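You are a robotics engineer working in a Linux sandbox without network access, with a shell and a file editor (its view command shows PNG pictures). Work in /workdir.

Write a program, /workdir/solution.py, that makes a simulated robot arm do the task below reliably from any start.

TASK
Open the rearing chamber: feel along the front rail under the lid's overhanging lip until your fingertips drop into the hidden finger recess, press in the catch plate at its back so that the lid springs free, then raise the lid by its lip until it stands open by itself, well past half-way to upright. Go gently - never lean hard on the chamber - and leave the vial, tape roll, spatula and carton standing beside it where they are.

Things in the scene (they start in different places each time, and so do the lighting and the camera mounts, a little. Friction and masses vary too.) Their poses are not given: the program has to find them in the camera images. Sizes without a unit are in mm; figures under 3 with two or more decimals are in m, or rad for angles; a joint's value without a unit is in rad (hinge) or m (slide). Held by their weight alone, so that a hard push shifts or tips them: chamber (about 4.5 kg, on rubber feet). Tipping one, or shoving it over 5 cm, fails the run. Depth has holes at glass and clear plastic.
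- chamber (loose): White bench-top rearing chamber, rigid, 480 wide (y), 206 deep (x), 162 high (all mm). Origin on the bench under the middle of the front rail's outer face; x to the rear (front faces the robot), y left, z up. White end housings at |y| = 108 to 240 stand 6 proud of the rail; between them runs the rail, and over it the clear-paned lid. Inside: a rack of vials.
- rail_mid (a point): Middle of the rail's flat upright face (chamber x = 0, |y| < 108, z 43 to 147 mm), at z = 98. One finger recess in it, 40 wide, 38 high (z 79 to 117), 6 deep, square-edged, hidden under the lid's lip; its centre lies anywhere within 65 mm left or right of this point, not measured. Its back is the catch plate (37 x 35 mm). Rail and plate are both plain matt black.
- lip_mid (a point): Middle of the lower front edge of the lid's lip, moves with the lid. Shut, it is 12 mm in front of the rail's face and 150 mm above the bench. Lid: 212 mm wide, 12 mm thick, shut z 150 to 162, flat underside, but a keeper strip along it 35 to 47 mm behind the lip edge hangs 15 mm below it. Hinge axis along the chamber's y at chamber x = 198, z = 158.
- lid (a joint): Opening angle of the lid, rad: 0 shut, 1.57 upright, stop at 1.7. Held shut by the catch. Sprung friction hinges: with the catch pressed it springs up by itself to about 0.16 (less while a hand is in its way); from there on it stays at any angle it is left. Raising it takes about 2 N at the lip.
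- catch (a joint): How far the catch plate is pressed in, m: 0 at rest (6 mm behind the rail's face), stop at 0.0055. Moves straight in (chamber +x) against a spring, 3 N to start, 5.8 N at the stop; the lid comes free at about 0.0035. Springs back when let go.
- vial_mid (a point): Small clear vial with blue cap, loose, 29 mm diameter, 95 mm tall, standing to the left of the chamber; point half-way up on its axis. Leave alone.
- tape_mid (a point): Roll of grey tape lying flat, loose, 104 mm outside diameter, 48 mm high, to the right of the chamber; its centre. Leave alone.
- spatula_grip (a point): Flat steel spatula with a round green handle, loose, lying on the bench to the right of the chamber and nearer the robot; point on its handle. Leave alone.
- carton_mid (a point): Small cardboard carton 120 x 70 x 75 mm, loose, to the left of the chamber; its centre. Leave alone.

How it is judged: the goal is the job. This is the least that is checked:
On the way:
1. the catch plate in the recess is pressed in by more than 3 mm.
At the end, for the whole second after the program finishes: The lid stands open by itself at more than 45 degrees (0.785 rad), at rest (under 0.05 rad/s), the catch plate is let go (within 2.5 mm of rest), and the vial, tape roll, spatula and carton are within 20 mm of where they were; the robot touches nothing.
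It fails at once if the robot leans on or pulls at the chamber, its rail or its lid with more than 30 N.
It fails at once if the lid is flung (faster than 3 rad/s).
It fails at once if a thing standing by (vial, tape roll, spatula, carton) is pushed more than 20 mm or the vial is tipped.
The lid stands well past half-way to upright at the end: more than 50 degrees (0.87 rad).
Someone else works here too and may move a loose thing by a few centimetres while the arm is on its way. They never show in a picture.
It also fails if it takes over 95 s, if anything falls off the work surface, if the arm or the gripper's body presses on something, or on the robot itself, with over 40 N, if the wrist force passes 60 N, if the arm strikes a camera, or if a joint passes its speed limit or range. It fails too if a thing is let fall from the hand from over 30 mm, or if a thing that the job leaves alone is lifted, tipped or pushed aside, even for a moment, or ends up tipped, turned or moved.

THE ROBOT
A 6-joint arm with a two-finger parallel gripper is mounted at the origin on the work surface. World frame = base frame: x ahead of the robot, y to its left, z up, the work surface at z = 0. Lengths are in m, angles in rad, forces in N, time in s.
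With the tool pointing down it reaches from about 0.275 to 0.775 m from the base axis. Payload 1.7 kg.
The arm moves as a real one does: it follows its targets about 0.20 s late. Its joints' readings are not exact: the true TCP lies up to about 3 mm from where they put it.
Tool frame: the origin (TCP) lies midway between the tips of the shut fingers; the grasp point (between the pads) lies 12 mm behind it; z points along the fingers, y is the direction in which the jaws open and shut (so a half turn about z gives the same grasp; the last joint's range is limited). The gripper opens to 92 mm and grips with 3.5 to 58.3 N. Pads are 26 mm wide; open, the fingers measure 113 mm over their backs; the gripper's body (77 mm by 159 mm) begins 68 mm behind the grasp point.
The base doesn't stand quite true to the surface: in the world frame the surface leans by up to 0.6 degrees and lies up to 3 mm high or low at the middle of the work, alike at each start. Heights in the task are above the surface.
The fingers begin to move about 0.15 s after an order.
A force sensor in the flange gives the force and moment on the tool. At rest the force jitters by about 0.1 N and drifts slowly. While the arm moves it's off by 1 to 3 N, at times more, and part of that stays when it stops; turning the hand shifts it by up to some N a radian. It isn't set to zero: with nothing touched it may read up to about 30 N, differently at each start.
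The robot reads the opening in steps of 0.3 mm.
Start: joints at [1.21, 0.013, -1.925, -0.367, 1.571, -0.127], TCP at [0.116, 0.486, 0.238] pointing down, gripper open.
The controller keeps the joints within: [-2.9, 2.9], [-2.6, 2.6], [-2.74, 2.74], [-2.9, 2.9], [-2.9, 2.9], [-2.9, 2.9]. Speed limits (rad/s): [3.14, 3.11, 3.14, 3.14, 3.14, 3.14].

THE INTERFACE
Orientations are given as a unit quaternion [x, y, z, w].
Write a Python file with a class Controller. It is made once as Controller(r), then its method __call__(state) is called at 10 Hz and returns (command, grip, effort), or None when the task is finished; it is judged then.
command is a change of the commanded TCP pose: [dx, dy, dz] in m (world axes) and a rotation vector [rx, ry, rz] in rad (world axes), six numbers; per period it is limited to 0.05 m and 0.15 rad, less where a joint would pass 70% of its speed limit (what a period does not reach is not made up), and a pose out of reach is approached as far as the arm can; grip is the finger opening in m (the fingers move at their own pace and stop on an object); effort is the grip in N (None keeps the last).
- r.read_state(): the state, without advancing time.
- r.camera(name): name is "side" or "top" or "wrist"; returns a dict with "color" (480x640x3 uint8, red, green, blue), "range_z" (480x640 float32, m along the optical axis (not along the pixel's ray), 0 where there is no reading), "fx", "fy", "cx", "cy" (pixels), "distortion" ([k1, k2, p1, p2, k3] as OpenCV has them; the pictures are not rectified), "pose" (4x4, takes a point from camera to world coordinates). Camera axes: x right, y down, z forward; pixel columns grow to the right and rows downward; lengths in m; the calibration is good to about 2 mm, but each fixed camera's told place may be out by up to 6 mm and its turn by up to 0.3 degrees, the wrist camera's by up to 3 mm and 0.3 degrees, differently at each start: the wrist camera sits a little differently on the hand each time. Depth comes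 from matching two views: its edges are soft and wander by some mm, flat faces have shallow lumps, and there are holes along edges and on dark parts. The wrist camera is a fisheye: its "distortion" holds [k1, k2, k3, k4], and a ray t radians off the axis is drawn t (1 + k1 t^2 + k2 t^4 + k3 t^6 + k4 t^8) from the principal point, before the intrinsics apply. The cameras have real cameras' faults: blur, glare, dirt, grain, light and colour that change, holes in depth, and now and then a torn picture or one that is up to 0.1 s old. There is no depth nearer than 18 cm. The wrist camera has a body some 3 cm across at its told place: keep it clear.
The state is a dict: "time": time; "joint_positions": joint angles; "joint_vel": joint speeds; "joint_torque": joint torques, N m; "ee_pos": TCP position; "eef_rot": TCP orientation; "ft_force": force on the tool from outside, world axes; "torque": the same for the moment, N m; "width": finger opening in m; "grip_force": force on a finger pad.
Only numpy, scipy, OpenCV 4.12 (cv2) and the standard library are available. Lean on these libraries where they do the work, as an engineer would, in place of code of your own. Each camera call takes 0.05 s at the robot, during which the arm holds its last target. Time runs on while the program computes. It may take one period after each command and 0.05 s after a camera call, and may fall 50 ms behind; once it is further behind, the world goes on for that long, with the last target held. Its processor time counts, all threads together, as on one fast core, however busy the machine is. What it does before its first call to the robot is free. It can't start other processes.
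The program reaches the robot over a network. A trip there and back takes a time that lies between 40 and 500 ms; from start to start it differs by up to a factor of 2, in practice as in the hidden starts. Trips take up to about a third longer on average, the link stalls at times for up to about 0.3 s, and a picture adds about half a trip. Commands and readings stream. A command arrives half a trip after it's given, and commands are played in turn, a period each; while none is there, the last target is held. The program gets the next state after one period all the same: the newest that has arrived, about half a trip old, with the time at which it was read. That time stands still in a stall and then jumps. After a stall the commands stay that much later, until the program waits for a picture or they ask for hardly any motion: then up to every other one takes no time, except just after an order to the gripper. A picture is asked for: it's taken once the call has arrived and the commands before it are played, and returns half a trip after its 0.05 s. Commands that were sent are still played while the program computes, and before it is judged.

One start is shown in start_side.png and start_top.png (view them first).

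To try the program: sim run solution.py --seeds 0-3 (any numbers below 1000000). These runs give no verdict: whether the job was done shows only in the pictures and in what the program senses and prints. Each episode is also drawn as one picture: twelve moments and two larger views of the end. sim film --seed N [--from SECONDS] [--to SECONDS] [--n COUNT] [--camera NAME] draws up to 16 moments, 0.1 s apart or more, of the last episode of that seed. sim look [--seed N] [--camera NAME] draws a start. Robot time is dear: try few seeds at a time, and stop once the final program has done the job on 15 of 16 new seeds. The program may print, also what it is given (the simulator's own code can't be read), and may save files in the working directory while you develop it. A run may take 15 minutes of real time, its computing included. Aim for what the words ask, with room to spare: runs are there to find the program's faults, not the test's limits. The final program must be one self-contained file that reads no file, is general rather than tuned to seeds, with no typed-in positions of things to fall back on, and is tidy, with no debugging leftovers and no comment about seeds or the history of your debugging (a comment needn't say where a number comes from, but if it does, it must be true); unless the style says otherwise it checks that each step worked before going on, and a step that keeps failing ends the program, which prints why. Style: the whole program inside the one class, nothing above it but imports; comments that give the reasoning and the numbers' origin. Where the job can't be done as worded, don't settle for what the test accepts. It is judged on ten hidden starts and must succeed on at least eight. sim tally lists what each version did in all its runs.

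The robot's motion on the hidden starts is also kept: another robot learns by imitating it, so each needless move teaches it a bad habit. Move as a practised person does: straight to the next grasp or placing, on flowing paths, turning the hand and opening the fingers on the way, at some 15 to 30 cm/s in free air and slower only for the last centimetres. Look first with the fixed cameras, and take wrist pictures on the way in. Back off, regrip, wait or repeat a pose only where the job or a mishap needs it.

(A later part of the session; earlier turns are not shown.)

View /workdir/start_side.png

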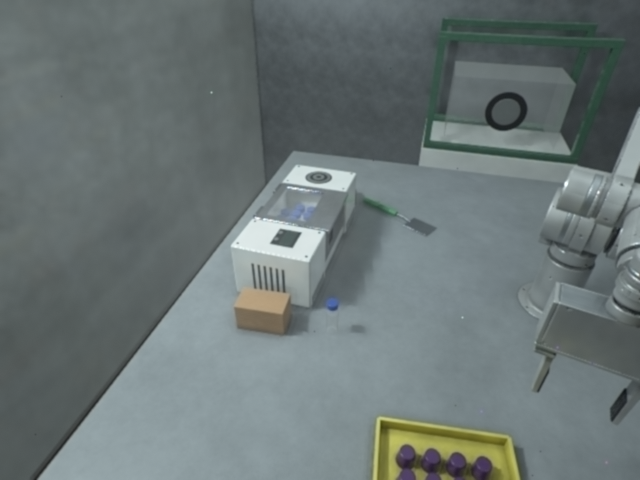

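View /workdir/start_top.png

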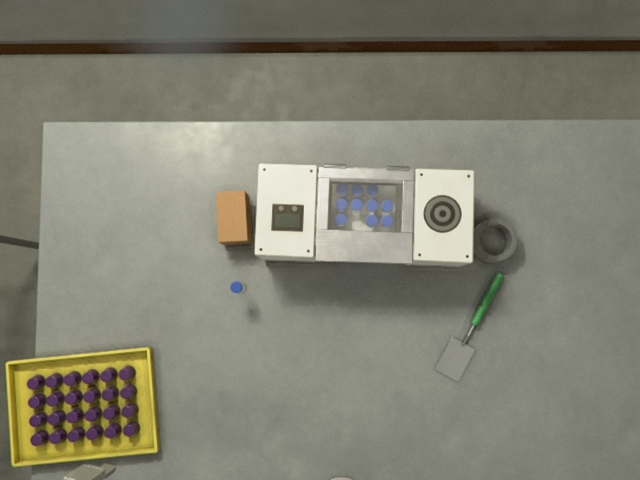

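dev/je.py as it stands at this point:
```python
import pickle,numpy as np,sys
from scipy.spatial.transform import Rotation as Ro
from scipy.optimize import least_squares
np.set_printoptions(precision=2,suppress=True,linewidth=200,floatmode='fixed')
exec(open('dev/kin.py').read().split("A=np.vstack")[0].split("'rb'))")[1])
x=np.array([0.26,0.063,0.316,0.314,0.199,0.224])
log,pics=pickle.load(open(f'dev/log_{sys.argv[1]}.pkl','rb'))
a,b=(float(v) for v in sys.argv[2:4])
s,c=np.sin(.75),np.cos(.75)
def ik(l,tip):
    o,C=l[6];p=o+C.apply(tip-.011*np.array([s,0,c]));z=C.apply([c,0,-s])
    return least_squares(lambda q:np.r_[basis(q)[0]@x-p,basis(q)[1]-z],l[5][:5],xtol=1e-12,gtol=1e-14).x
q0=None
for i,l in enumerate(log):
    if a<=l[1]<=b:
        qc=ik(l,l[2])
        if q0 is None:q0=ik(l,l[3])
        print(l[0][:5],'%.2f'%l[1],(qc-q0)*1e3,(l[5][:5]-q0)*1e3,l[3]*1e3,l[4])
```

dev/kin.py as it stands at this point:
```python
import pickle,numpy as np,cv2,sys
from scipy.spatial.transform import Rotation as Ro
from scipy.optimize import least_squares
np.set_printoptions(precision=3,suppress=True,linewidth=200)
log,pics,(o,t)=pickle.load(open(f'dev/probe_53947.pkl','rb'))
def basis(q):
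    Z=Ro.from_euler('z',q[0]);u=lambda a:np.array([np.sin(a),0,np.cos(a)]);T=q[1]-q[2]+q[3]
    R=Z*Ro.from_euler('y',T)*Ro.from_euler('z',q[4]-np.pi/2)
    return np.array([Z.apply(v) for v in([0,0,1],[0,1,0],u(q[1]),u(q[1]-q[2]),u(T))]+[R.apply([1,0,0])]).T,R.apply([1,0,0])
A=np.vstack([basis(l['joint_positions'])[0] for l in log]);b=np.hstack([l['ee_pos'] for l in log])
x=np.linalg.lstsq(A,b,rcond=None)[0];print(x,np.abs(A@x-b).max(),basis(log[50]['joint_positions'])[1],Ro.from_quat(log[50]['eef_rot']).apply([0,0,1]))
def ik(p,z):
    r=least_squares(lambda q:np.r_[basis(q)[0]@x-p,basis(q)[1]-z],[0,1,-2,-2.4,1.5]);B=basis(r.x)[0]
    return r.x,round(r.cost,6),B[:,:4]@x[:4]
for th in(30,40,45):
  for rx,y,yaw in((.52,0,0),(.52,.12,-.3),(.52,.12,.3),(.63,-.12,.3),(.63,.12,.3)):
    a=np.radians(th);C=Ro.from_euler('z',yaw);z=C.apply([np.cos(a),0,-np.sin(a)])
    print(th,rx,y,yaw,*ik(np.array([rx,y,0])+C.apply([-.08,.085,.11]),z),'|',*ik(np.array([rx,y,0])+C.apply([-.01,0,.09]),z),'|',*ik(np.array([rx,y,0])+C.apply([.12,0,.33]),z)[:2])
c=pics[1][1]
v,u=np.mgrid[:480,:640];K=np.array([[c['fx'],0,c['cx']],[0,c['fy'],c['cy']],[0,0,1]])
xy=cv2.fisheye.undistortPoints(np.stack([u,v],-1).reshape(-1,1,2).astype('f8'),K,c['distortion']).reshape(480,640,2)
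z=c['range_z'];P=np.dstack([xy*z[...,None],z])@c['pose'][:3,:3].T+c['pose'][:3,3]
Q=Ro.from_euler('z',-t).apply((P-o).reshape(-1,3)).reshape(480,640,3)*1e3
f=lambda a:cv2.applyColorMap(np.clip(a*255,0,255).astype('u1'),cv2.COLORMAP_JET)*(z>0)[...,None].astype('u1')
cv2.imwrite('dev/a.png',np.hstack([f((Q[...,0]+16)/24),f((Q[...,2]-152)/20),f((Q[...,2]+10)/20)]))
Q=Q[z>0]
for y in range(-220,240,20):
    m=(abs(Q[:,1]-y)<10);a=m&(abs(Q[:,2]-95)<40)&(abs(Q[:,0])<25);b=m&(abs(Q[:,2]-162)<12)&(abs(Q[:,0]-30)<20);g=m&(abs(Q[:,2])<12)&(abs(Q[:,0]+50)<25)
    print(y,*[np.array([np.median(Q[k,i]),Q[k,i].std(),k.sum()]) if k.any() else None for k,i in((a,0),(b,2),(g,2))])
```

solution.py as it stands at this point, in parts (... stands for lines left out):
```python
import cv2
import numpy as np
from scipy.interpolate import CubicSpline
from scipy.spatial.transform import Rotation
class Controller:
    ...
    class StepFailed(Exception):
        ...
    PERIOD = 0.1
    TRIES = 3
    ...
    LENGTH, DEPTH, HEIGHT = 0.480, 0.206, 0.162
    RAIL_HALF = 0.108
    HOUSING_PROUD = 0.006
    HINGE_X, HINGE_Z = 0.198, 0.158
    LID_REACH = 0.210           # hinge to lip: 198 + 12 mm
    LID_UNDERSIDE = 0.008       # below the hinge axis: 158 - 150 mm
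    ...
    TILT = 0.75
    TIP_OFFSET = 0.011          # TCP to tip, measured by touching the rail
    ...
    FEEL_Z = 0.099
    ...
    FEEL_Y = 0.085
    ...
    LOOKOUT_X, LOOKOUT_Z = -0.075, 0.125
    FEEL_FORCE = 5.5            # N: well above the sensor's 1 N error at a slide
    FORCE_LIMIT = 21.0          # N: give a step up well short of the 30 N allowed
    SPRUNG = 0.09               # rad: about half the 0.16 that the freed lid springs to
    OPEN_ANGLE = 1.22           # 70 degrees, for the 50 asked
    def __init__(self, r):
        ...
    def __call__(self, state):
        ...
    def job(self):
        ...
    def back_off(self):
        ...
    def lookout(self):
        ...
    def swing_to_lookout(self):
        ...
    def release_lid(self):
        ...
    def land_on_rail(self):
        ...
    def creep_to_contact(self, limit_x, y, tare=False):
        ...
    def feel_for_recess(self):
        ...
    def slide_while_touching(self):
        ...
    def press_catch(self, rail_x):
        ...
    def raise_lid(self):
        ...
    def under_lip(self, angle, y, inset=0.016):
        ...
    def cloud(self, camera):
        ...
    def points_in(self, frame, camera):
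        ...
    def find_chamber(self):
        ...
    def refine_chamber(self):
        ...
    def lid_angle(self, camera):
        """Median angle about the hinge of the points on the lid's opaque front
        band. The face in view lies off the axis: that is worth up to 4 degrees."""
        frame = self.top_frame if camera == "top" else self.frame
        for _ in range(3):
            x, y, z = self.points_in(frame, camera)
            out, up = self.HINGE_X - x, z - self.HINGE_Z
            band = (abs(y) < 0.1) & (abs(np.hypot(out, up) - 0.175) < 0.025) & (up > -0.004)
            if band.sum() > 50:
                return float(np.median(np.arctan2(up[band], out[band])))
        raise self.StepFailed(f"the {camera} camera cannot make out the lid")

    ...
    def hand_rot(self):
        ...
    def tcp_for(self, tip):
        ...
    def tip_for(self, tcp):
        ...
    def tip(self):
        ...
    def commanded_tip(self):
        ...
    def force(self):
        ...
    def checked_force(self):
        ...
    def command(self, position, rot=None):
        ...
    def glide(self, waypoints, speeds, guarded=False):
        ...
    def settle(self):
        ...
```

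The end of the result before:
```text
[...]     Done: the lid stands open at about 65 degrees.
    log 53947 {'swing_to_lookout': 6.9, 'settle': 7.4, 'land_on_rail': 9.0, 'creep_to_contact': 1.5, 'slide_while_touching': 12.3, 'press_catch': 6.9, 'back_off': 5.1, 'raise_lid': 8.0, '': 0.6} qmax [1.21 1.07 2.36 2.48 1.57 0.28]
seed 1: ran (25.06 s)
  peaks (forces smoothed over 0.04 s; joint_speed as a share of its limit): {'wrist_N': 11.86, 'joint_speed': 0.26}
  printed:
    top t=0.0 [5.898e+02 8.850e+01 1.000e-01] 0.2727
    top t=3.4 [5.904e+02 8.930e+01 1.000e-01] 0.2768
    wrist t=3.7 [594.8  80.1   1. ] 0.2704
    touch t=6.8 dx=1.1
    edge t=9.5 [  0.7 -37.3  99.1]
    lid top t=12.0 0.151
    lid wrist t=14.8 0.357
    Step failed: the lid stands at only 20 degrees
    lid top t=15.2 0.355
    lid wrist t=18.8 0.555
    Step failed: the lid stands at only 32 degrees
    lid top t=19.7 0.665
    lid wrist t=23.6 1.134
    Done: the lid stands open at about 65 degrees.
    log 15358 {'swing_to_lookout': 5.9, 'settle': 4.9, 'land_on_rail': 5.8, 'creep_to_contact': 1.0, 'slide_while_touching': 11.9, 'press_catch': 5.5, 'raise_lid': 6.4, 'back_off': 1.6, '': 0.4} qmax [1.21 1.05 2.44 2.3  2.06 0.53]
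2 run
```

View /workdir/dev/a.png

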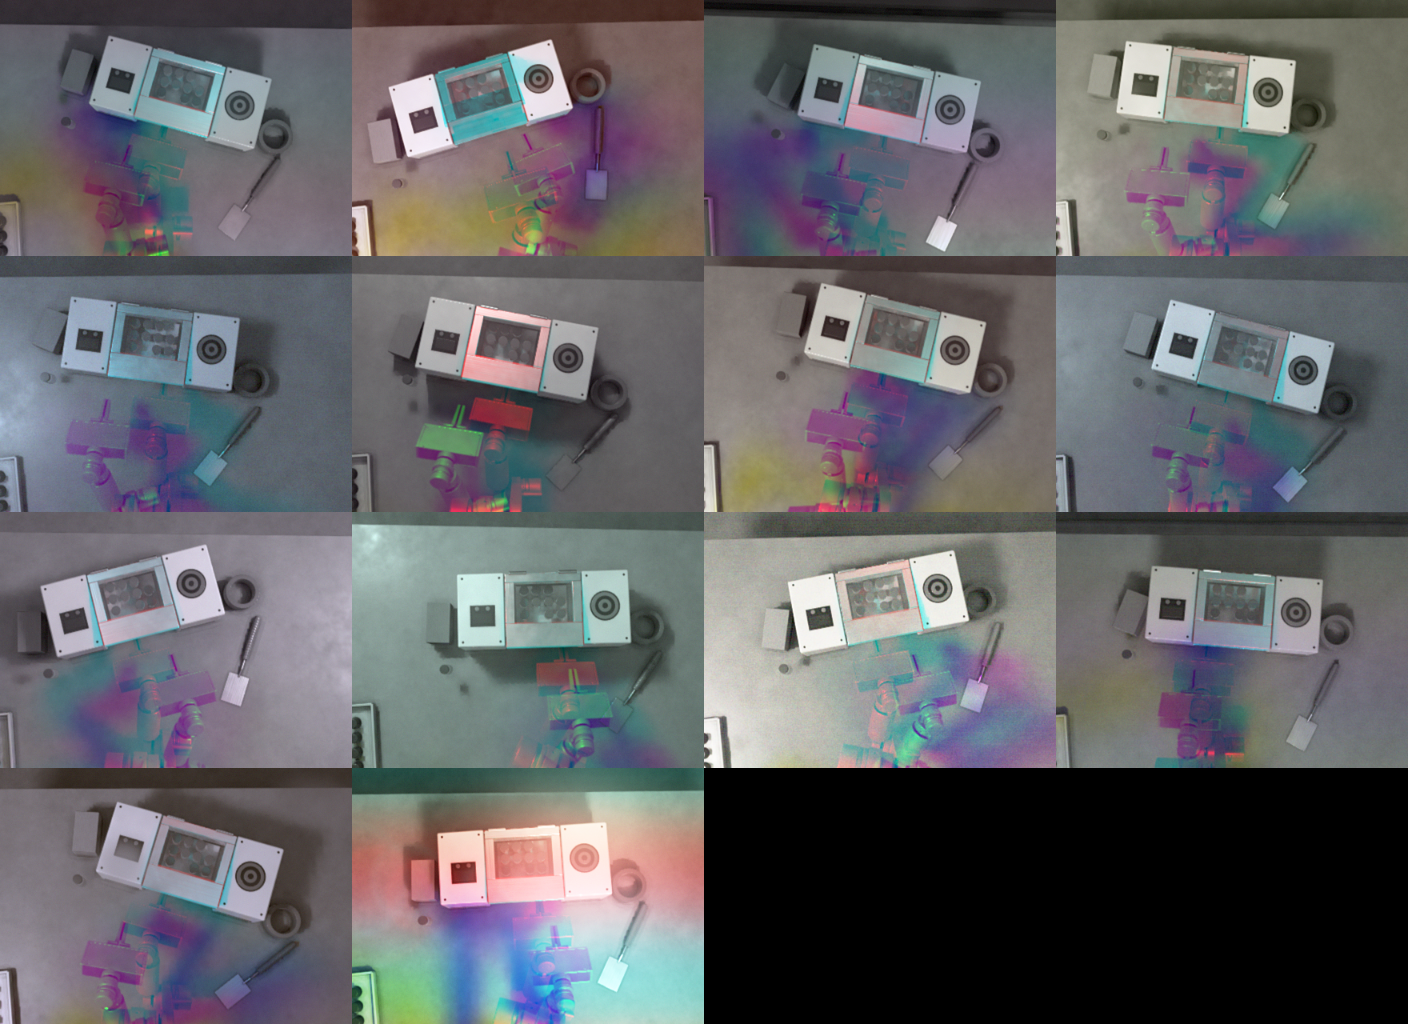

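```bash
cd /workdir; sed -i 's/that is worth up to 4 degrees/that is worth a few degrees/' solution.py; cat > dev/off.py <<'E'
import numpy as np,itertools,sys
sys.path.insert(0,'.')
from solution import *
from scipy.optimize import least_squares
Ro=Rotation
exec(open('dev/kin.py').read().split("A=np.vstack")[0].split("'rb'))")[1])
x=np.array([0.26,0.063,0.316,0.314,0.199,0.224])
class R:
    def read_state(s): return dict(time=0,ee_pos=np.array([.1157,.4862,.238]),eef_rot=[.7847,.6198,0,0],ft_force=np.zeros(3))
for X,Y,a in itertools.product((.55,.65),(-.11,.11),(-.32,0,.32)):
    c=Controller(R());C=Ro.from_euler('z',a);c.frame=np.array([X,Y,0]),C;c.side=1 if c.frame[0]@C.apply([0,1,0])>0 else -1
    q=np.array([1.21,.013,-1.925,-.367,1.571]);Q=[q];W=[];v=[];T=[]
    for cmd in c.swing_to_lookout():
        z=c.target_rot.apply([0,0,1]);q=least_squares(lambda q:np.r_[basis(q)[0]@x-c.target,basis(q)[1]-z],q).x;Q.append(q);W.append(basis(q)[0][:,:4]@x[:4]);v.append(np.linalg.norm(cmd[:3]));T.append(c.commanded_tip())
    W=np.array(W);T=np.array(T)
    print(X,Y,a,c.side,len(v),np.abs(Q).max(0).round(2),'spd',(np.abs(np.diff(Q,axis=0)).max()*10/3.14).round(2),'wrist r,z',np.hypot(*W[:,:2].T).min().round(3),W[:,2].min().round(3),'xmax',T[:,0].max().round(3),'z at y>.2',T[T[:,1]>.2,2].min().round(3))
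E
python3 dev/off.py; cat solution.py
```

```text
0.55 -0.11 -0.32 1 30 [1.21 0.99 2.46 2.57 1.57] spd 0.38 wrist r,z 0.212 0.127 xmax -0.075 z at y>.2 0.185
0.55 -0.11 0 -1 37 [1.21 0.9  2.61 2.39 2.09] spd 0.29 wrist r,z 0.176 0.146 xmax -0.074 z at y>.2 0.213
0.55 -0.11 0.32 -1 36 [1.21 0.72 2.73 1.87 2.29] spd 0.3 wrist r,z 0.132 0.187 xmax -0.074 z at y>.2 0.214
0.55 0.11 -0.32 1 24 [1.21 0.86 2.29 2.1  1.57] spd 0.37 wrist r,z 0.268 0.154 xmax -0.075 z at y>.2 0.228
0.55 0.11 0 1 24 [1.21 0.96 2.43 2.5  1.57] spd 0.49 wrist r,z 0.223 0.13 xmax -0.075 z at y>.2 0.206
0.55 0.11 0.32 -1 30 [1.21 0.94 2.58 2.49 2.02] spd 0.38 wrist r,z 0.183 0.14 xmax -0.074 z at y>.2 0.226
0.65 -0.11 -0.32 1 33 [1.21 0.97 2.2  2.24 1.57] spd 0.26 wrist r,z 0.29 0.127 xmax -0.075 z at y>.2 0.178
0.65 -0.11 0 -1 39 [1.21 0.93 2.26 2.17 1.99] spd 0.21 wrist r,z 0.273 0.137 xmax -0.073 z at y>.2 0.207
0.65 -0.11 0.32 -1 39 [1.21 0.86 2.43 1.77 2.23] spd 0.22 wrist r,z 0.222 0.168 xmax -0.072 z at y>.2 0.206
0.65 0.11 -0.32 1 27 [1.21 0.95 2.06 1.91 1.57] spd 0.27 wrist r,z 0.303 0.146 xmax -0.075 z at y>.2 0.224
0.65 0.11 0 1 26 [1.21 0.97 2.2  2.23 1.57] spd 0.34 wrist r,z 0.29 0.127 xmax -0.075 z at y>.2 0.2
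0.65 0.11 0.32 -1 32 [1.21 0.93 2.25 2.18 1.98] spd 0.26 wrist r,z 0.277 0.136 xmax -0.074 z at y>.2 0.219
import cv2
import numpy as np
from scipy.interpolate import CubicSpline
from scipy.spatial.transform import Rotation


class Controller:
    """Opens the rearing chamber with the shut fingers.

    The cameras find the chamber; the recess is found by feel. The fingertips
    land on one end of the rail, slide along until the contact force vanishes,
    press the catch, then come up under the sprung lip and follow its arc.

    The steps are generators that yield one command per period. Positions are in
    the chamber's frame unless called world, and "tip" is the upper edge of the
    fingertips, which leads when the hand is tilted down.
    """

    class StepFailed(Exception):
        """A step did not have the effect it should have had."""

    PERIOD = 0.1
    TRIES = 3

    # The chamber, from the task's description.
    LENGTH, DEPTH, HEIGHT = 0.480, 0.206, 0.162
    RAIL_HALF = 0.108
    HOUSING_PROUD = 0.006
    HINGE_X, HINGE_Z = 0.198, 0.158
    LID_REACH = 0.210           # hinge to lip: 198 + 12 mm
    LID_UNDERSIDE = 0.008       # below the hinge axis: 158 - 150 mm

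    # Tilted 43 degrees down, the wrist stays some 10 cm over the bench and the
    # gripper's body 15 mm off the lip. Flatter, joint 4 nears its limit.
    TILT = 0.75
    TIP_OFFSET = 0.011          # TCP to tip, measured by touching the rail
    # Pressed home, the tilted fingers fill about 11 mm above and 12 mm below
    # the tip, so this height centres them in the recess (z 79 to 117 mm).
    FEEL_Z = 0.099
    # The recess ends at |y| = 85 mm at most and the shut fingertips are about
    # 20 mm wide: here they always meet the rail, 13 mm short of the housing.
    FEEL_Y = 0.085
    # Far enough for wrist depth (none under 18 cm), and to stay clear if the
    # chamber is moved by a few cm meanwhile.
    LOOKOUT_X, LOOKOUT_Z = -0.075, 0.125

    FEEL_FORCE = 5.5            # N: well above the sensor's 1 N error at a slide
    FORCE_LIMIT = 21.0          # N: give a step up well short of the 30 N allowed
    SPRUNG = 0.09               # rad: about half the 0.16 that the freed lid springs to
    OPEN_ANGLE = 1.22           # 70 degrees, for the 50 asked

    def __init__(self, r):
        self.robot = r
        self.state = r.read_state()
        self.fresh = True
        # Commands are increments, so the commanded pose is tracked here.
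        self.target = np.array(self.state["ee_pos"])
        self.target_rot = Rotation.from_quat(self.state["eef_rot"])
        self.zero = np.array(self.state["ft_force"])
        self.frame = None       # (origin, rotation) of the chamber, best estimate
        self.top_frame = None   # the same with the top camera's own errors
        self.side = None        # end of the rail to start from: 1 left, -1 right
        self.lid = 0.0          # the lid's angle when last seen
        self.steps = self.job()

    def __call__(self, state):
        self.fresh = state["time"] > self.state["time"]
        self.state = state
        try:
            return next(self.steps), 0.0, 20.0
        except StopIteration:
            return None
        except self.StepFailed as why:
            print(f"Giving up: {why}")
            return None

    # ------------------------------------------------------------------ the job

    def job(self):
        self.frame = self.top_frame = self.find_chamber()
        # Friction holds the base joint back. Sliding towards the base, that eases
        # the tips off the rail; sliding away, it wedges them in. So start from
        # the end of the rail that is farther from the base.
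        origin, turn = self.frame
        self.side = 1 if origin @ turn.apply([0, 1, 0]) > 0 else -1
        yield from self.swing_to_lookout()
        for _ in range(self.TRIES):
            try:
                if self.lid < self.SPRUNG:
                    yield from self.release_lid()
                yield from self.raise_lid()
                print(f"Done: the lid stands open at about {np.degrees(self.lid):.0f} degrees.")
                return
            except self.StepFailed as why:
                print(f"Step failed: {why}")
            yield from self.back_off()
        raise self.StepFailed(f"{self.TRIES} tries failed, for the reasons above")

    def back_off(self):
        """After a mishap: draw straight back, and see how the lid stands."""
        _, y, z = self.commanded_tip()
        yield from self.glide(self.tcp_for([[self.LOOKOUT_X, y, z]]), 0.15)
        yield from self.settle()
        # A steep lid is edge-on to the top camera, a low one too near the wrist's.
        self.lid = self.lid_angle("wrist" if z > 0.28 else "top")
        if self.lid < self.SPRUNG:
            yield from self.glide(self.tcp_for([self.lookout()]), 0.15)

    def lookout(self):
        return [self.LOOKOUT_X, self.side * self.FEEL_Y, self.LOOKOUT_Z]

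    def swing_to_lookout(self):
        """One arc about the base (a chord would fold the arm past its elbow's
        limit), turning the hand on the way and sinking only past the vial."""
        start, goal = self.target, self.tcp_for(self.lookout())
        u = np.linspace(0, 1, 12)
        radius = np.interp(u, [0, 1], [np.hypot(*p[:2]) for p in (start, goal)])
        azimuth = np.interp(u, [0, 1], [np.arctan2(p[1], p[0]) for p in (start, goal)])
        height = start[2] + (goal[2] - start[2]) * u ** 3
        path = np.c_[radius * np.cos(azimuth), radius * np.sin(azimuth), height]
        # Where the arc would bulge towards the chamber, run along its front.
        tips = self.tip_for(path[1:])
        tips[:, 0] = np.minimum(tips[:, 0], self.LOOKOUT_X)
        yield from self.glide(self.tcp_for(tips), 0.28)

    def release_lid(self):
        # Look again: the chamber may have been moved while the arm was under way.
        self.frame = self.top_frame = self.find_chamber()
        # A picture can be 0.1 s old, so the hand must be all but still for its own.
        yield from self.settle()
        self.frame = self.refine_chamber()
        yield from self.land_on_rail()
        rail_x = yield from self.feel_for_recess()
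        yield from self.press_catch(rail_x)

    def land_on_rail(self):
        """Move up to 6 mm from the rail (the wrist camera's place may be out by
        3 mm, its calibration by 2 mm) and creep the rest."""
        y = self.side * self.FEEL_Y
        near = [[-0.025, y, self.FEEL_Z + 0.002], [-0.006, y, self.FEEL_Z]]
        yield from self.glide(self.tcp_for(near), [0.15, 0.03])
        if not (yield from self.creep_to_contact(0.007, y, tare=True)):
            raise self.StepFailed("the rail is not where the cameras put it")
        # Touch gives the rail's distance better than the cameras do.
        origin, turn = self.frame
        self.frame = origin + turn.apply([self.tip()[0], 0, 0]), turn

    def creep_to_contact(self, limit_x, y, tare=False):
        """Advance towards limit_x, easing sideways to y. True on contact.

        Contact is stiff (some 10 N/mm) and is reported about 0.4 s late. The
        target is therefore kept within 1.3 mm of the last position read, which
        bounds the force whatever the delay. Fast moves shift the sensor's zero;
        tare takes it anew from the last readings before contact.
        """
        free = [self.state["ft_force"]]
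        for _ in range(80):
            if tare:
                self.zero = np.median(free[-5:], axis=0)
            tip, goal = self.tip(), self.commanded_tip()
            braking = goal[0] - tip[0] > 0.002      # the sensor is then off by up to 3 N
            if -self.force()[0] > (5.0 if braking else 2.2):
                return True
            if tip[0] > limit_x:
                return False
            if self.fresh:
                free.append(self.state["ft_force"])
            goal[0] += np.clip(tip[0] + 0.0013 - goal[0], 0, 0.0005)
            goal[1] += np.clip(y - goal[1], -0.002, 0.002)
            yield self.command(self.tcp_for(goal))
        raise self.StepFailed("the hand does not advance")

    def feel_for_recess(self):
        """Slide along until the tips drop in. Returns the rail's x at that place."""
        for _ in range(6):
            edge = yield from self.slide_while_touching()
            # The 20 mm tips come free as they clear the near side of the 40 mm
            # recess, so its middle is 10 mm on. If they meet something within
            # 2.5 mm there, they had only lifted off the rail: slide on.
            middle = edge[1] - self.side * 0.010
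            if not (yield from self.creep_to_contact(edge[0] + 0.0025, middle)):
                return edge[0]
        raise self.StepFailed("the fingertips keep losing the rail")

    def slide_while_touching(self):
        """Slide with a light force on the rail. Returns where contact ended."""
        last = self.tip()
        goal = self.commanded_tip()
        goal[0] = last[0] - 0.0001      # take back what the creep overshot
        for n in range(250):
            tip, force = self.tip(), self.checked_force()
            if n > 4 and -force[0] < 1.5 and np.linalg.norm(force) < 2.5:
                return last
            if -self.side * tip[1] > self.FEEL_Y - 0.010:
                break
            last = tip
            # The force loop starts once the readings show the first command.
            # At 10 N/mm its gain removes a seventh of the error per period,
            # under half of what the delay allows.
            if self.fresh and n > 5:
                goal[0] += 1.4e-5 * np.clip(self.FEEL_FORCE + force[0], -8, 8)
            # 25 mm/s, and never so far ahead of the readings that the tips
            # could cross the recess (20 mm of play) before the drop is felt.
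            ahead = self.side * (tip[1] - goal[1])
            goal[1] -= self.side * np.clip(0.014 - ahead, 0, min(0.0025, 0.0004 * n))
            yield self.command(self.tcp_for(goal))
        raise self.StepFailed("no recess felt along the rail")

    def press_catch(self, rail_x):
        """Press the plate, and hold it until the lid is seen to have sprung."""
        # The plate lies 6 mm deep, frees the lid 3.5 mm on and stops at 5.5 mm.
        # The arm gives about 0.6 mm, so this depth presses it nearly 5 mm.
        depth = rail_x + 0.0113
        goal = self.commanded_tip()
        for _ in range(60):
            tip = self.tip()
            if tip[0] > depth - 0.001 or -self.checked_force()[0] > 10.0:
                break
            goal[0] = min(depth, goal[0] + np.clip(tip[0] + 0.0024 - goal[0], 0, 0.0008))
            yield self.command(self.tcp_for(goal))
        for _ in range(5):
            self.lid = self.lid_angle("top")
            if self.lid > self.SPRUNG:
                return
            yield self.command(self.target)
        raise self.StepFailed("the catch did not free the lid")

    def raise_lid(self):
        """Come up under the lip, carry it round its hinge, and draw away."""
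        x, y, _ = self.commanded_tip()
        # The tip joins the arc before it meets the lip, so that friction cannot
        # drag the lid towards its hinge.
        first = max(0.1, self.lid - 0.15)
        if x > -0.02:
            # Out of the recess, up in front of the rail, in over its top (147 mm).
            way = [[-0.009, y, self.FEEL_Z + 0.008], [-0.014, y, 0.130], [-0.005, y, 0.155]]
        else:
            # After backing off: in from outside the lip's circle, and from below.
            way = [self.under_lip(first - 0.15, y, inset=-0.04)]
        arc = [self.under_lip(a, y) for a in np.linspace(first, self.OPEN_ANGLE, 10)]
        speeds = [0.08] * (len(way) + 1) + [0.15] * (len(arc) - 1)
        yield from self.glide(self.tcp_for(way + arc), speeds, guarded=True)
        # 8 cm back, the lid is far enough away for the wrist camera's depth.
        yield from self.glide(self.tcp_for([arc[-1] - [0.08, 0, 0]]), 0.2)
        yield from self.settle()
        self.lid = self.lid_angle("wrist")
        if self.lid < 1.0:
            raise self.StepFailed(f"the lid stands at only {np.degrees(self.lid):.0f} degrees")

    def under_lip(self, angle, y, inset=0.016):
        """Point on the lid's underside; by default about half-way from the lip's
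        edge to the keeper strip, which begins 35 mm behind it."""
        reach, c, s = self.LID_REACH - inset, np.cos(angle), np.sin(angle)
        return np.array([self.HINGE_X - reach * c - self.LID_UNDERSIDE * s, y,
                         self.HINGE_Z + reach * s - self.LID_UNDERSIDE * c])

    # ------------------------------------------------------------------- seeing

    def cloud(self, camera):
        """World points of every other pixel, and which of them have a reading."""
        shot = self.robot.camera(camera)
        depth = shot["range_z"][::2, ::2]
        rows, cols = np.indices(depth.shape) * 2.0
        pixels = np.stack([cols, rows], axis=-1).reshape(-1, 1, 2)
        matrix = np.array([[shot["fx"], 0, shot["cx"]], [0, shot["fy"], shot["cy"]], [0, 0, 1]])
        undistort = cv2.fisheye.undistortPoints if camera == "wrist" else cv2.undistortPoints
        rays = undistort(pixels, matrix, np.asarray(shot["distortion"], float))
        points = np.dstack([rays.reshape(*depth.shape, 2) * depth[..., None], depth])
        return points @ shot["pose"][:3, :3].T + shot["pose"][:3, 3], depth > 0

    def points_in(self, frame, camera):
        points, valid = self.cloud(camera)
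        origin, turn = frame
        return ((points[valid] - origin) @ turn.as_matrix()).T

    def find_chamber(self):
        """Rough frame, to about 1 cm: the top camera's patch of the chamber's
        height and outline. A torn picture fails the size test and is retaken."""
        for _ in range(5):
            points, valid = self.cloud("top")
            level = np.uint8(valid & (abs(points[..., 2] - self.HEIGHT) < 0.022))
            count, labels, stats, _ = cv2.connectedComponentsWithStats(level, connectivity=4)
            if count < 2:
                continue
            patch = points[labels == 1 + stats[1:, cv2.CC_STAT_AREA].argmax()]
            centre, size, angle = cv2.minAreaRect(np.float32(patch[:, :2]))
            if abs(max(size) - self.LENGTH) > 0.025 or abs(min(size) - self.DEPTH) > 0.025:
                continue
            # x runs along the short side, away from the robot.
            yaw = np.radians(angle) + (np.pi / 2 if size[0] > size[1] else 0)
            turn = Rotation.from_euler("z", (yaw + np.pi / 2) % np.pi - np.pi / 2)
            front = turn.apply([self.HOUSING_PROUD - self.DEPTH / 2, 0, 0])
            return np.r_[centre, np.median(patch[:, 2]) - self.HEIGHT] + front, turn
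        raise self.StepFailed("the top camera shows no chamber")

    def refine_chamber(self):
        """Correct the frame with the wrist camera's depth, which shares the arm's
        errors: the front gives distance and yaw, its two steps up to the
        housings the sideways place, and the top the height."""
        origin, turn = self.frame
        for _ in range(3):
            x, y, z = self.points_in(self.frame, "wrist")
            top = z[(abs(z - self.HEIGHT) < 0.015) & (abs(x - 0.07) < 0.05) & (abs(y) < 0.2)]
            front = (abs(z - 0.095) < 0.040) & (abs(x) < 0.028) & (abs(y) < 0.21)
            x, y = x[front], y[front]
            if len(top) < 100 or len(x) < 1000:
                continue
            # Start from the rough frame; the shrinking band sheds the recess.
            shifts = np.arange(-0.025, 0.025, 0.001)
            housing = self.HOUSING_PROUD * (abs(y - shifts[:, None]) > self.RAIL_HALF)
            best, inliers = len(shifts) // 2, np.ones(len(x), bool)
            for band in (0.005, 0.003, 0.002):
                slope, offset = np.polyfit(y[inliers], (x + housing[best])[inliers], 1)
                misfit = np.minimum(abs(x + housing - offset - slope * y), band)
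                best = misfit.sum(axis=1).argmin()
                inliers = misfit[best] < band
            if inliers.mean() > 0.75 and abs(slope) < 0.06 and 0 < best < len(shifts) - 1:
                shift = [offset + slope * shifts[best], shifts[best], np.median(top) - self.HEIGHT]
                return origin + turn.apply(shift), turn * Rotation.from_euler("z", -slope)
        raise self.StepFailed("the wrist camera cannot make out the rail")

    def lid_angle(self, camera):
        """Median angle about the hinge of the points on the lid's opaque front
        band. The face in view lies off the axis: that is worth a few degrees."""
        frame = self.top_frame if camera == "top" else self.frame
        for _ in range(3):
            x, y, z = self.points_in(frame, camera)
            out, up = self.HINGE_X - x, z - self.HINGE_Z
            band = (abs(y) < 0.1) & (abs(np.hypot(out, up) - 0.175) < 0.025) & (up > -0.004)
            if band.sum() > 50:
                return float(np.median(np.arctan2(up[band], out[band])))
        raise self.StepFailed(f"the {camera} camera cannot make out the lid")

    # ------------------------------------------------------- moving and feeling

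    def hand_rot(self):
        """Facing the rail and tilted down, jaws level, camera on top."""
        c, s = np.cos(self.TILT), np.sin(self.TILT)
        return self.frame[1] * Rotation.from_matrix([[s, 0, c], [0, -1, 0], [c, 0, -s]])

    def tcp_for(self, tip):
        """World position of the TCP that puts the tip there (one point or many)."""
        origin, turn = self.frame
        return origin + turn.apply(tip) - self.hand_rot().apply([self.TIP_OFFSET, 0, 0])

    def tip_for(self, tcp):
        return self.frame[1].apply(tcp - self.tcp_for([0, 0, 0]), inverse=True)

    def tip(self):
        return self.tip_for(self.state["ee_pos"])

    def commanded_tip(self):
        return self.tip_for(self.target)

    def force(self):
        return self.frame[1].apply(self.state["ft_force"] - self.zero, inverse=True)

    def checked_force(self):
        force = self.force()
        if np.linalg.norm(force) > self.FORCE_LIMIT:
            raise self.StepFailed(f"the hand meets {np.linalg.norm(force):.0f} N")
        return force

    def command(self, position, rot=None):
        rot = self.target_rot if rot is None else rot
        change = np.r_[position - self.target, (rot * self.target_rot.inv()).as_rotvec()]
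        self.target, self.target_rot = np.array(position), rot
        return change

    def glide(self, waypoints, speeds, guarded=False):
        """Follow a spline through world waypoints from rest to rest, turning the
        hand to face the rail on the way. speeds: one for all, or one for each."""
        points = np.vstack([self.target, waypoints])
        knots = np.r_[0, np.cumsum(np.linalg.norm(np.diff(points, axis=0), axis=1) + 1e-6)]
        along = np.linspace(0, knots[-1], 400)
        middle = (along[1:] + along[:-1]) / 2
        cruise = np.interp(middle, knots[1:], np.broadcast_to(speeds, len(knots) - 1))
        ramp = np.sqrt(2 * 0.5 * np.minimum(middle, knots[-1] - middle))    # 0.5 m/s^2
        times = np.r_[0, np.cumsum(np.diff(along) / np.minimum(cruise, ramp))]
        spline = CubicSpline(knots, points, bc_type="natural")
        start_rot = self.target_rot
        turn = (self.hand_rot() * start_rot.inv()).as_rotvec()
        for t in np.linspace(0, times[-1], int(times[-1] / self.PERIOD) + 2)[1:]:
            if guarded:
                self.checked_force()
            s = np.interp(t, times, along)
            yield self.command(spline(s), Rotation.from_rotvec(turn * s / knots[-1]) * start_rot)

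    def settle(self):
        """Let the lagging arm reach its target."""
        for _ in range(15):
            if np.linalg.norm(self.state["ee_pos"] - self.target) < 0.005:
                return
            yield self.command(self.target)
```

```bash
cd /workdir; python3 - <<'E'
s=open('solution.py').read()
def rep(a,b):
    global s
    assert s.count(a)==1,a
    s=s.replace(a,b)
rep("A torn picture fails the size test and is retaken.","A picture in which the size is wrong is retaken.")
rep("presses it nearly 5 mm","presses it about 5 mm")
rep("gripper's body 15 mm off the lip. Flatter, joint 4 nears its limit.","gripper's body over 15 mm off the lip. Flatter, joint 4 nears its limit.")
rep("        self.fresh = True\n","        self.fresh = True       # False while a stalled link repeats the last state\n")
rep("return next(self.steps), 0.0, 20.0","return next(self.steps), 0.0, 20.0      # fingers shut throughout")
open('solution.py','w').write(s)
E
sim run solution.py --seeds 100-107 | grep -v drawn
```

```text
seed 100: ran (16.99 s)
  peaks (forces smoothed over 0.04 s; joint_speed as a share of its limit): {'wrist_N': 10.59, 'joint_speed': 0.33}
  printed:
    Done: the lid stands open at about 65 degrees.
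seed 101: ran (21.73 s)
  peaks (forces smoothed over 0.04 s; joint_speed as a share of its limit): {'wrist_N': 9.98, 'joint_speed': 0.27}
  printed:
    Done: the lid stands open at about 65 degrees.
seed 102: ran (17.06 s)
  peaks (forces smoothed over 0.04 s; joint_speed as a share of its limit): {'wrist_N': 11.97, 'joint_speed': 0.39}
  printed:
    Done: the lid stands open at about 66 degrees.
seed 103: ran (23.37 s)
  peaks (forces smoothed over 0.04 s; joint_speed as a share of its limit): {'wrist_N': 12.55, 'joint_speed': 0.27}
  printed:
    Done: the lid stands open at about 65 degrees.
seed 104: ran (19.46 s)
  peaks (forces smoothed over 0.04 s; joint_speed as a share of its limit): {'wrist_N': 11.22, 'joint_speed': 0.35}
  printed:
    Done: the lid stands open at about 65 degrees.
seed 105: ran (18.16 s)
  peaks (forces smoothed over 0.04 s; joint_speed as a share of its limit): {'wrist_N': 13.68, 'joint_speed': 0.33}
  printed:
    Done: the lid stands open at about 66 degrees.
seed 106: ran (23.56 s)
  peaks (forces smoothed over 0.04 s; joint_speed as a share of its limit): {'wrist_N': 13.81, 'joint_speed': 0.25}
  printed:
    Done: the lid stands open at about 66 degrees.
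seed 107: ran (18.93 s)
  peaks (forces smoothed over 0.04 s; joint_speed as a share of its limit): {'wrist_N': 12.41, 'joint_speed': 0.29}
  printed:
    Done: the lid stands open at about 66 degrees.
8 run
```

```bash
cd /workdir; sim run solution.py --seeds 108-115 | grep -v drawn; sim tally | tail -20; python3 - <<'E'
import cv2,glob,numpy as np
im=[cv2.resize(cv2.imread(glob.glob(f'pics/film_*_{s}.png')[0])[675:],(600,225)) for s in range(100,116)]
cv2.imwrite('dev/a.png',np.vstack([np.hstack(im[i:i+3]+[im[0]*0]*(3-len(im[i:i+3]))) for i in range(0,16,3)]))
a=[]
for s in range(100,116):
    f=cv2.imread(glob.glob(f'pics/film_*_{s}.png')[0]); g=lambda x:cv2.cvtColor(x,cv2.COLOR_BGR2GRAY)
    a.append(cv2.resize(np.dstack([g(f[:225,:300]),g(f[450:675,900:]),g(f[450:675,900:])])[50:180,70:240],None,fx=2.5,fy=2.5))
cv2.imwrite('dev/b.png',np.vstack([np.hstack(a[i:i+4]) for i in range(0,16,4)]))
E
```

View /workdir/dev/a.png

View /workdir/dev/b.png

```text
seed 108: ran (20.24 s)
  peaks (forces smoothed over 0.04 s; joint_speed as a share of its limit): {'wrist_N': 13.87, 'joint_speed': 0.36}
  printed:
    Done: the lid stands open at about 65 degrees.
seed 109: ran (18.17 s)
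  peaks (forces smoothed over 0.04 s; joint_speed as a share of its limit): {'wrist_N': 12.78, 'joint_speed': 0.39}
  printed:
    Done: the lid stands open at about 66 degrees.
seed 110: ran (20.62 s)
  peaks (forces smoothed over 0.04 s; joint_speed as a share of its limit): {'wrist_N': 16.12, 'joint_speed': 0.38}
  printed:
    Done: the lid stands open at about 65 degrees.
seed 111: ran (21.37 s)
  peaks (forces smoothed over 0.04 s; joint_speed as a share of its limit): {'wrist_N': 12.24, 'joint_speed': 0.41}
  printed:
    Done: the lid stands open at about 65 degrees.
seed 112: ran (21.53 s)
  peaks (forces smoothed over 0.04 s; joint_speed as a share of its limit): {'wrist_N': 9.59, 'joint_speed': 0.34}
  printed:
    Done: the lid stands open at about 66 degrees.
seed 113: ran (20.04 s)
  peaks (forces smoothed over 0.04 s; joint_speed as a share of its limit): {'wrist_N': 12.07, 'joint_speed': 0.32}
  printed:
    Done: the lid stands open at about 66 degrees.
seed 114: ran (20.77 s)
  peaks (forces smoothed over 0.04 s; joint_speed as a share of its limit): {'wrist_N': 11.92, 'joint_speed': 0.25}
  printed:
    Done: the lid stands open at about 66 degrees.
seed 115: ran (20.14 s)
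  peaks (forces smoothed over 0.04 s; joint_speed as a share of its limit): {'wrist_N': 11.87, 'joint_speed': 0.33}
  printed:
    Done: the lid stands open at about 67 degrees.
8 run
version 1, dev/grab.py: 4 runs, on seeds 0-3; peak wrist force 0 N, highest fall 0 mm, largest shift of a thing to be left alone 0 mm
version 2, dev/probe.py: 1 runs, on seeds 0; peak wrist force 17 N, highest fall 0 mm, largest shift of a thing to be left alone 0 mm
version 3, dev/t.py: 1 runs, on seeds 0; peak wrist force 16 N, highest fall 0 mm, largest shift of a thing to be left alone 0 mm
version 4, dev/t.py: 6 runs, on seeds 1-6; peak wrist force 15 N, highest fall 0 mm, largest shift of a thing to be left alone 0 mm
version 5, dev/t.py: 6 runs, on seeds 1,3,7-10; peak wrist force 19 N, highest fall 0 mm, largest shift of a thing to be left alone 0 mm
version 6, dev/t.py: 6 runs, on seeds 1,3,9,11-13; peak wrist force 14 N, highest fall 0 mm, largest shift of a thing to be left alone 0 mm
version 7, dev/f.py: 2 runs, on seeds 0-1; peak wrist force 12 N, highest fall 0 mm, largest shift of a thing to be left alone 0 mm
version 8, solution.py as it stands: 16 runs, on seeds 100-115; peak wrist force 16 N, highest fall 0 mm, largest shift of a thing to be left alone 0 mm
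```

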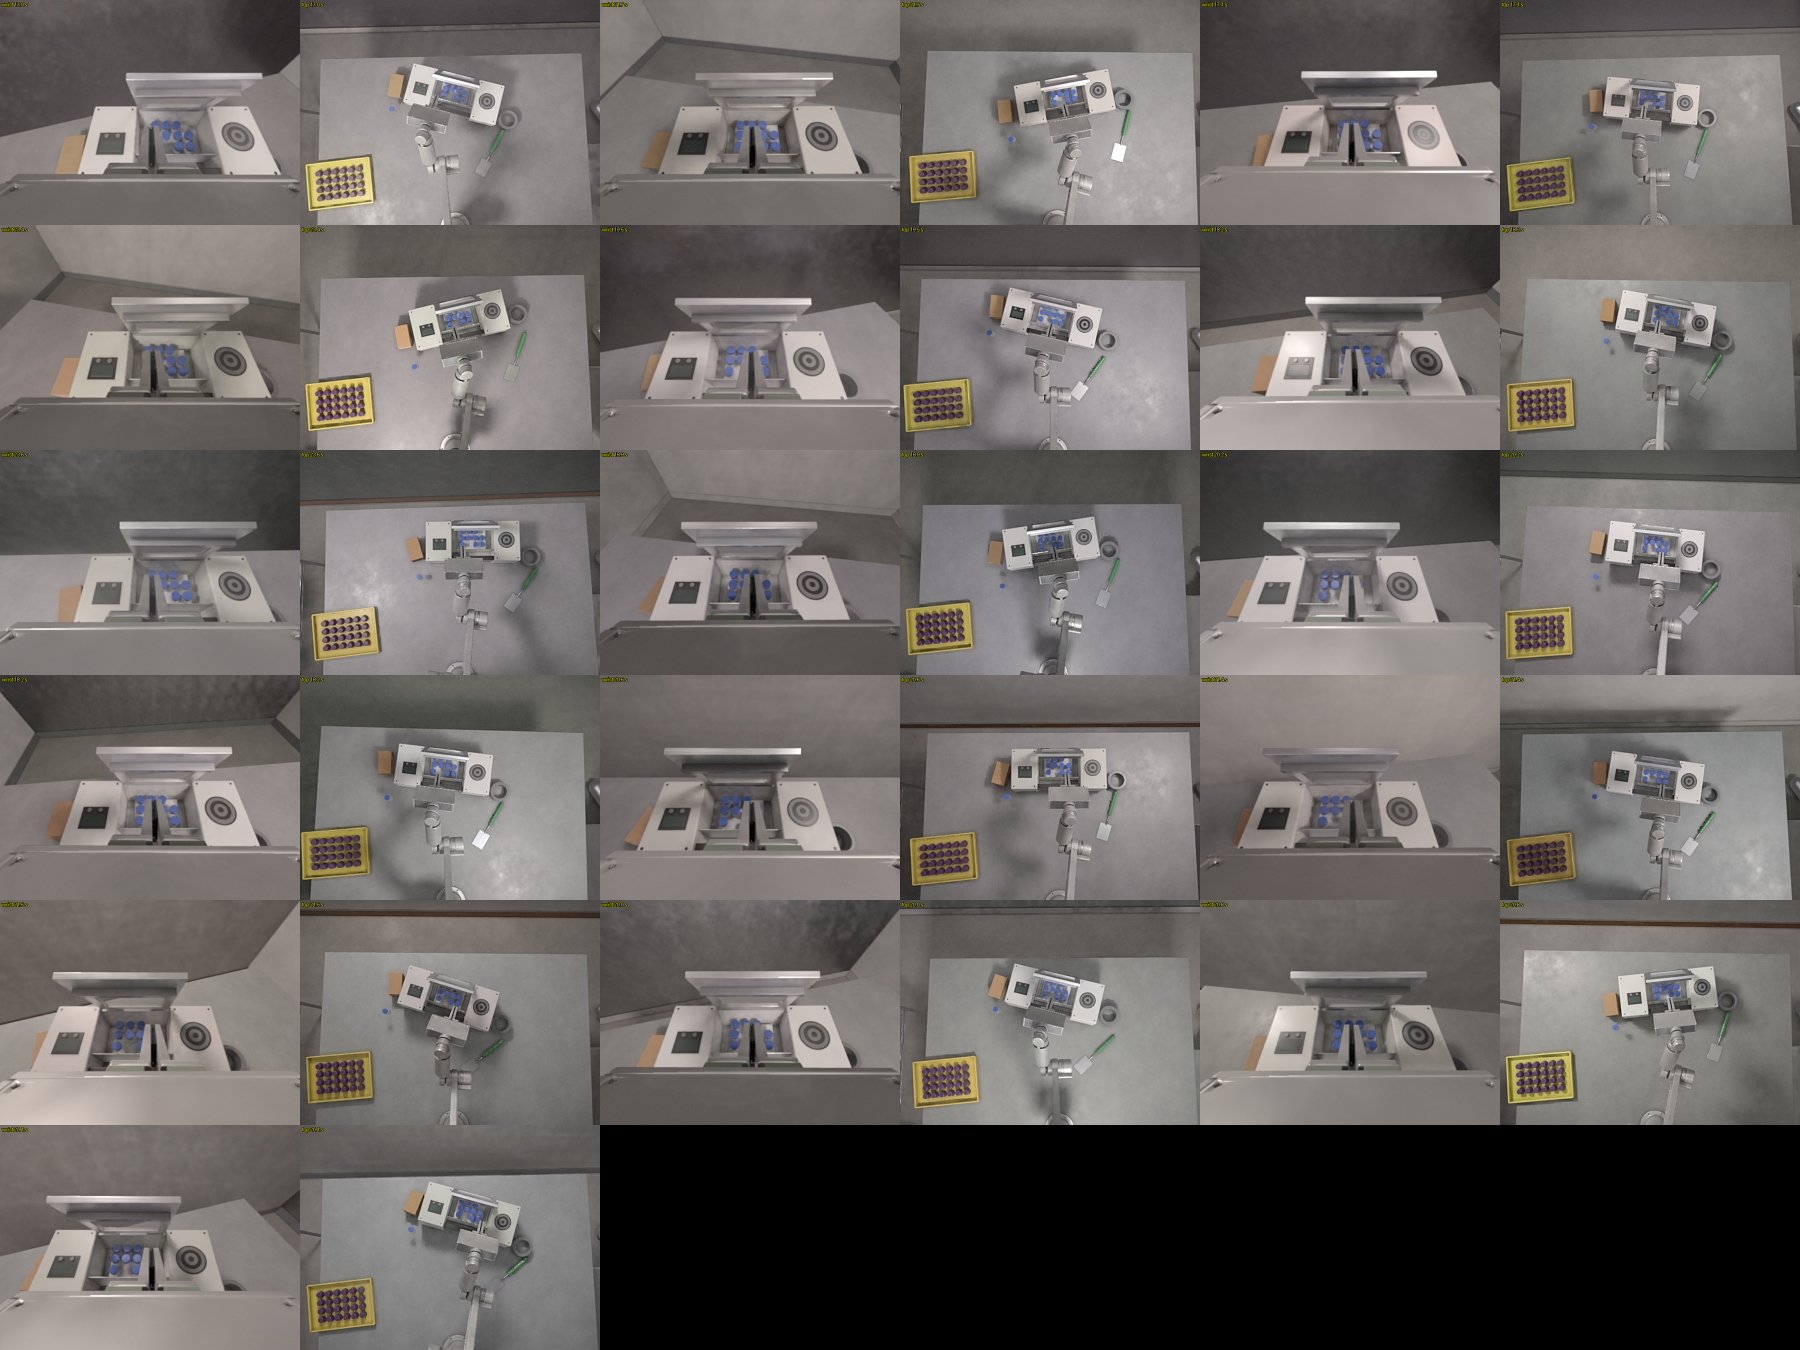

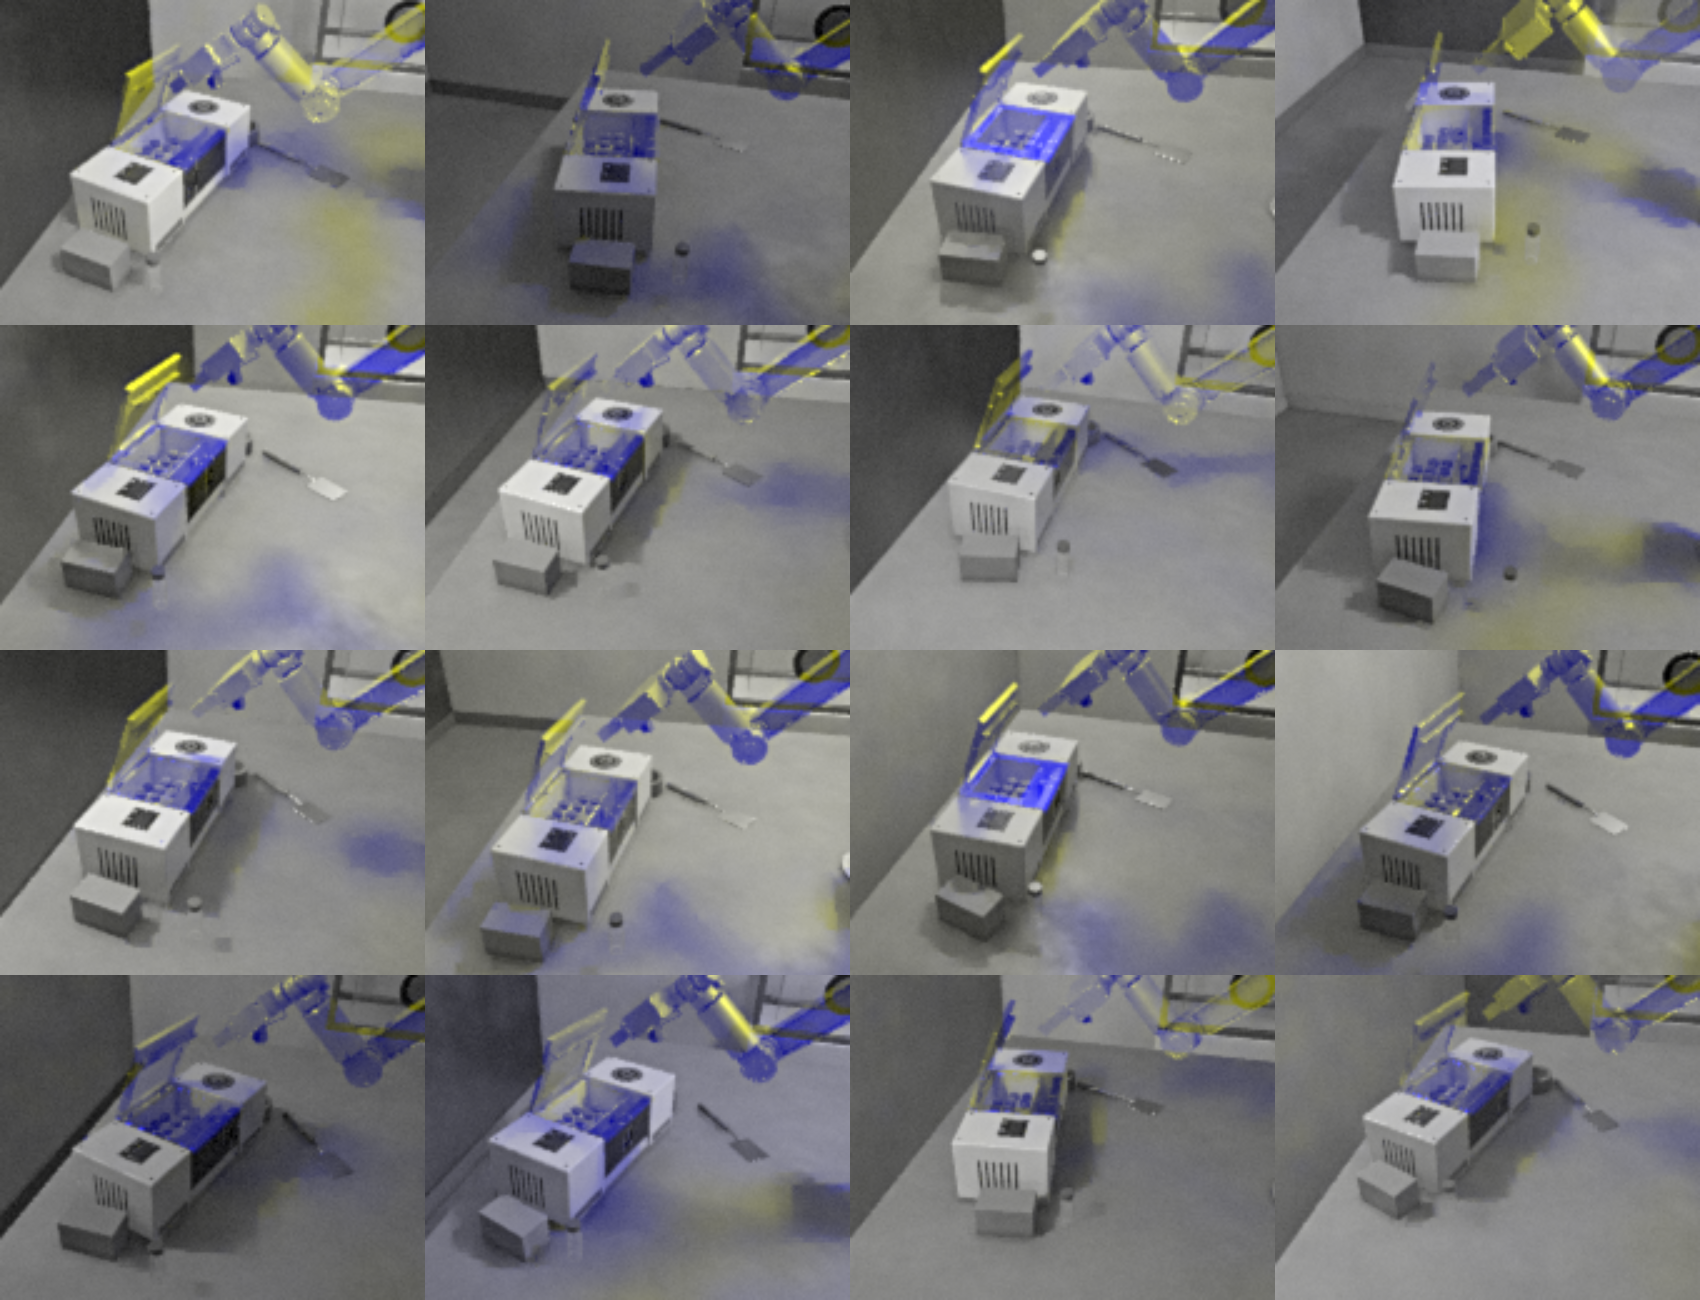

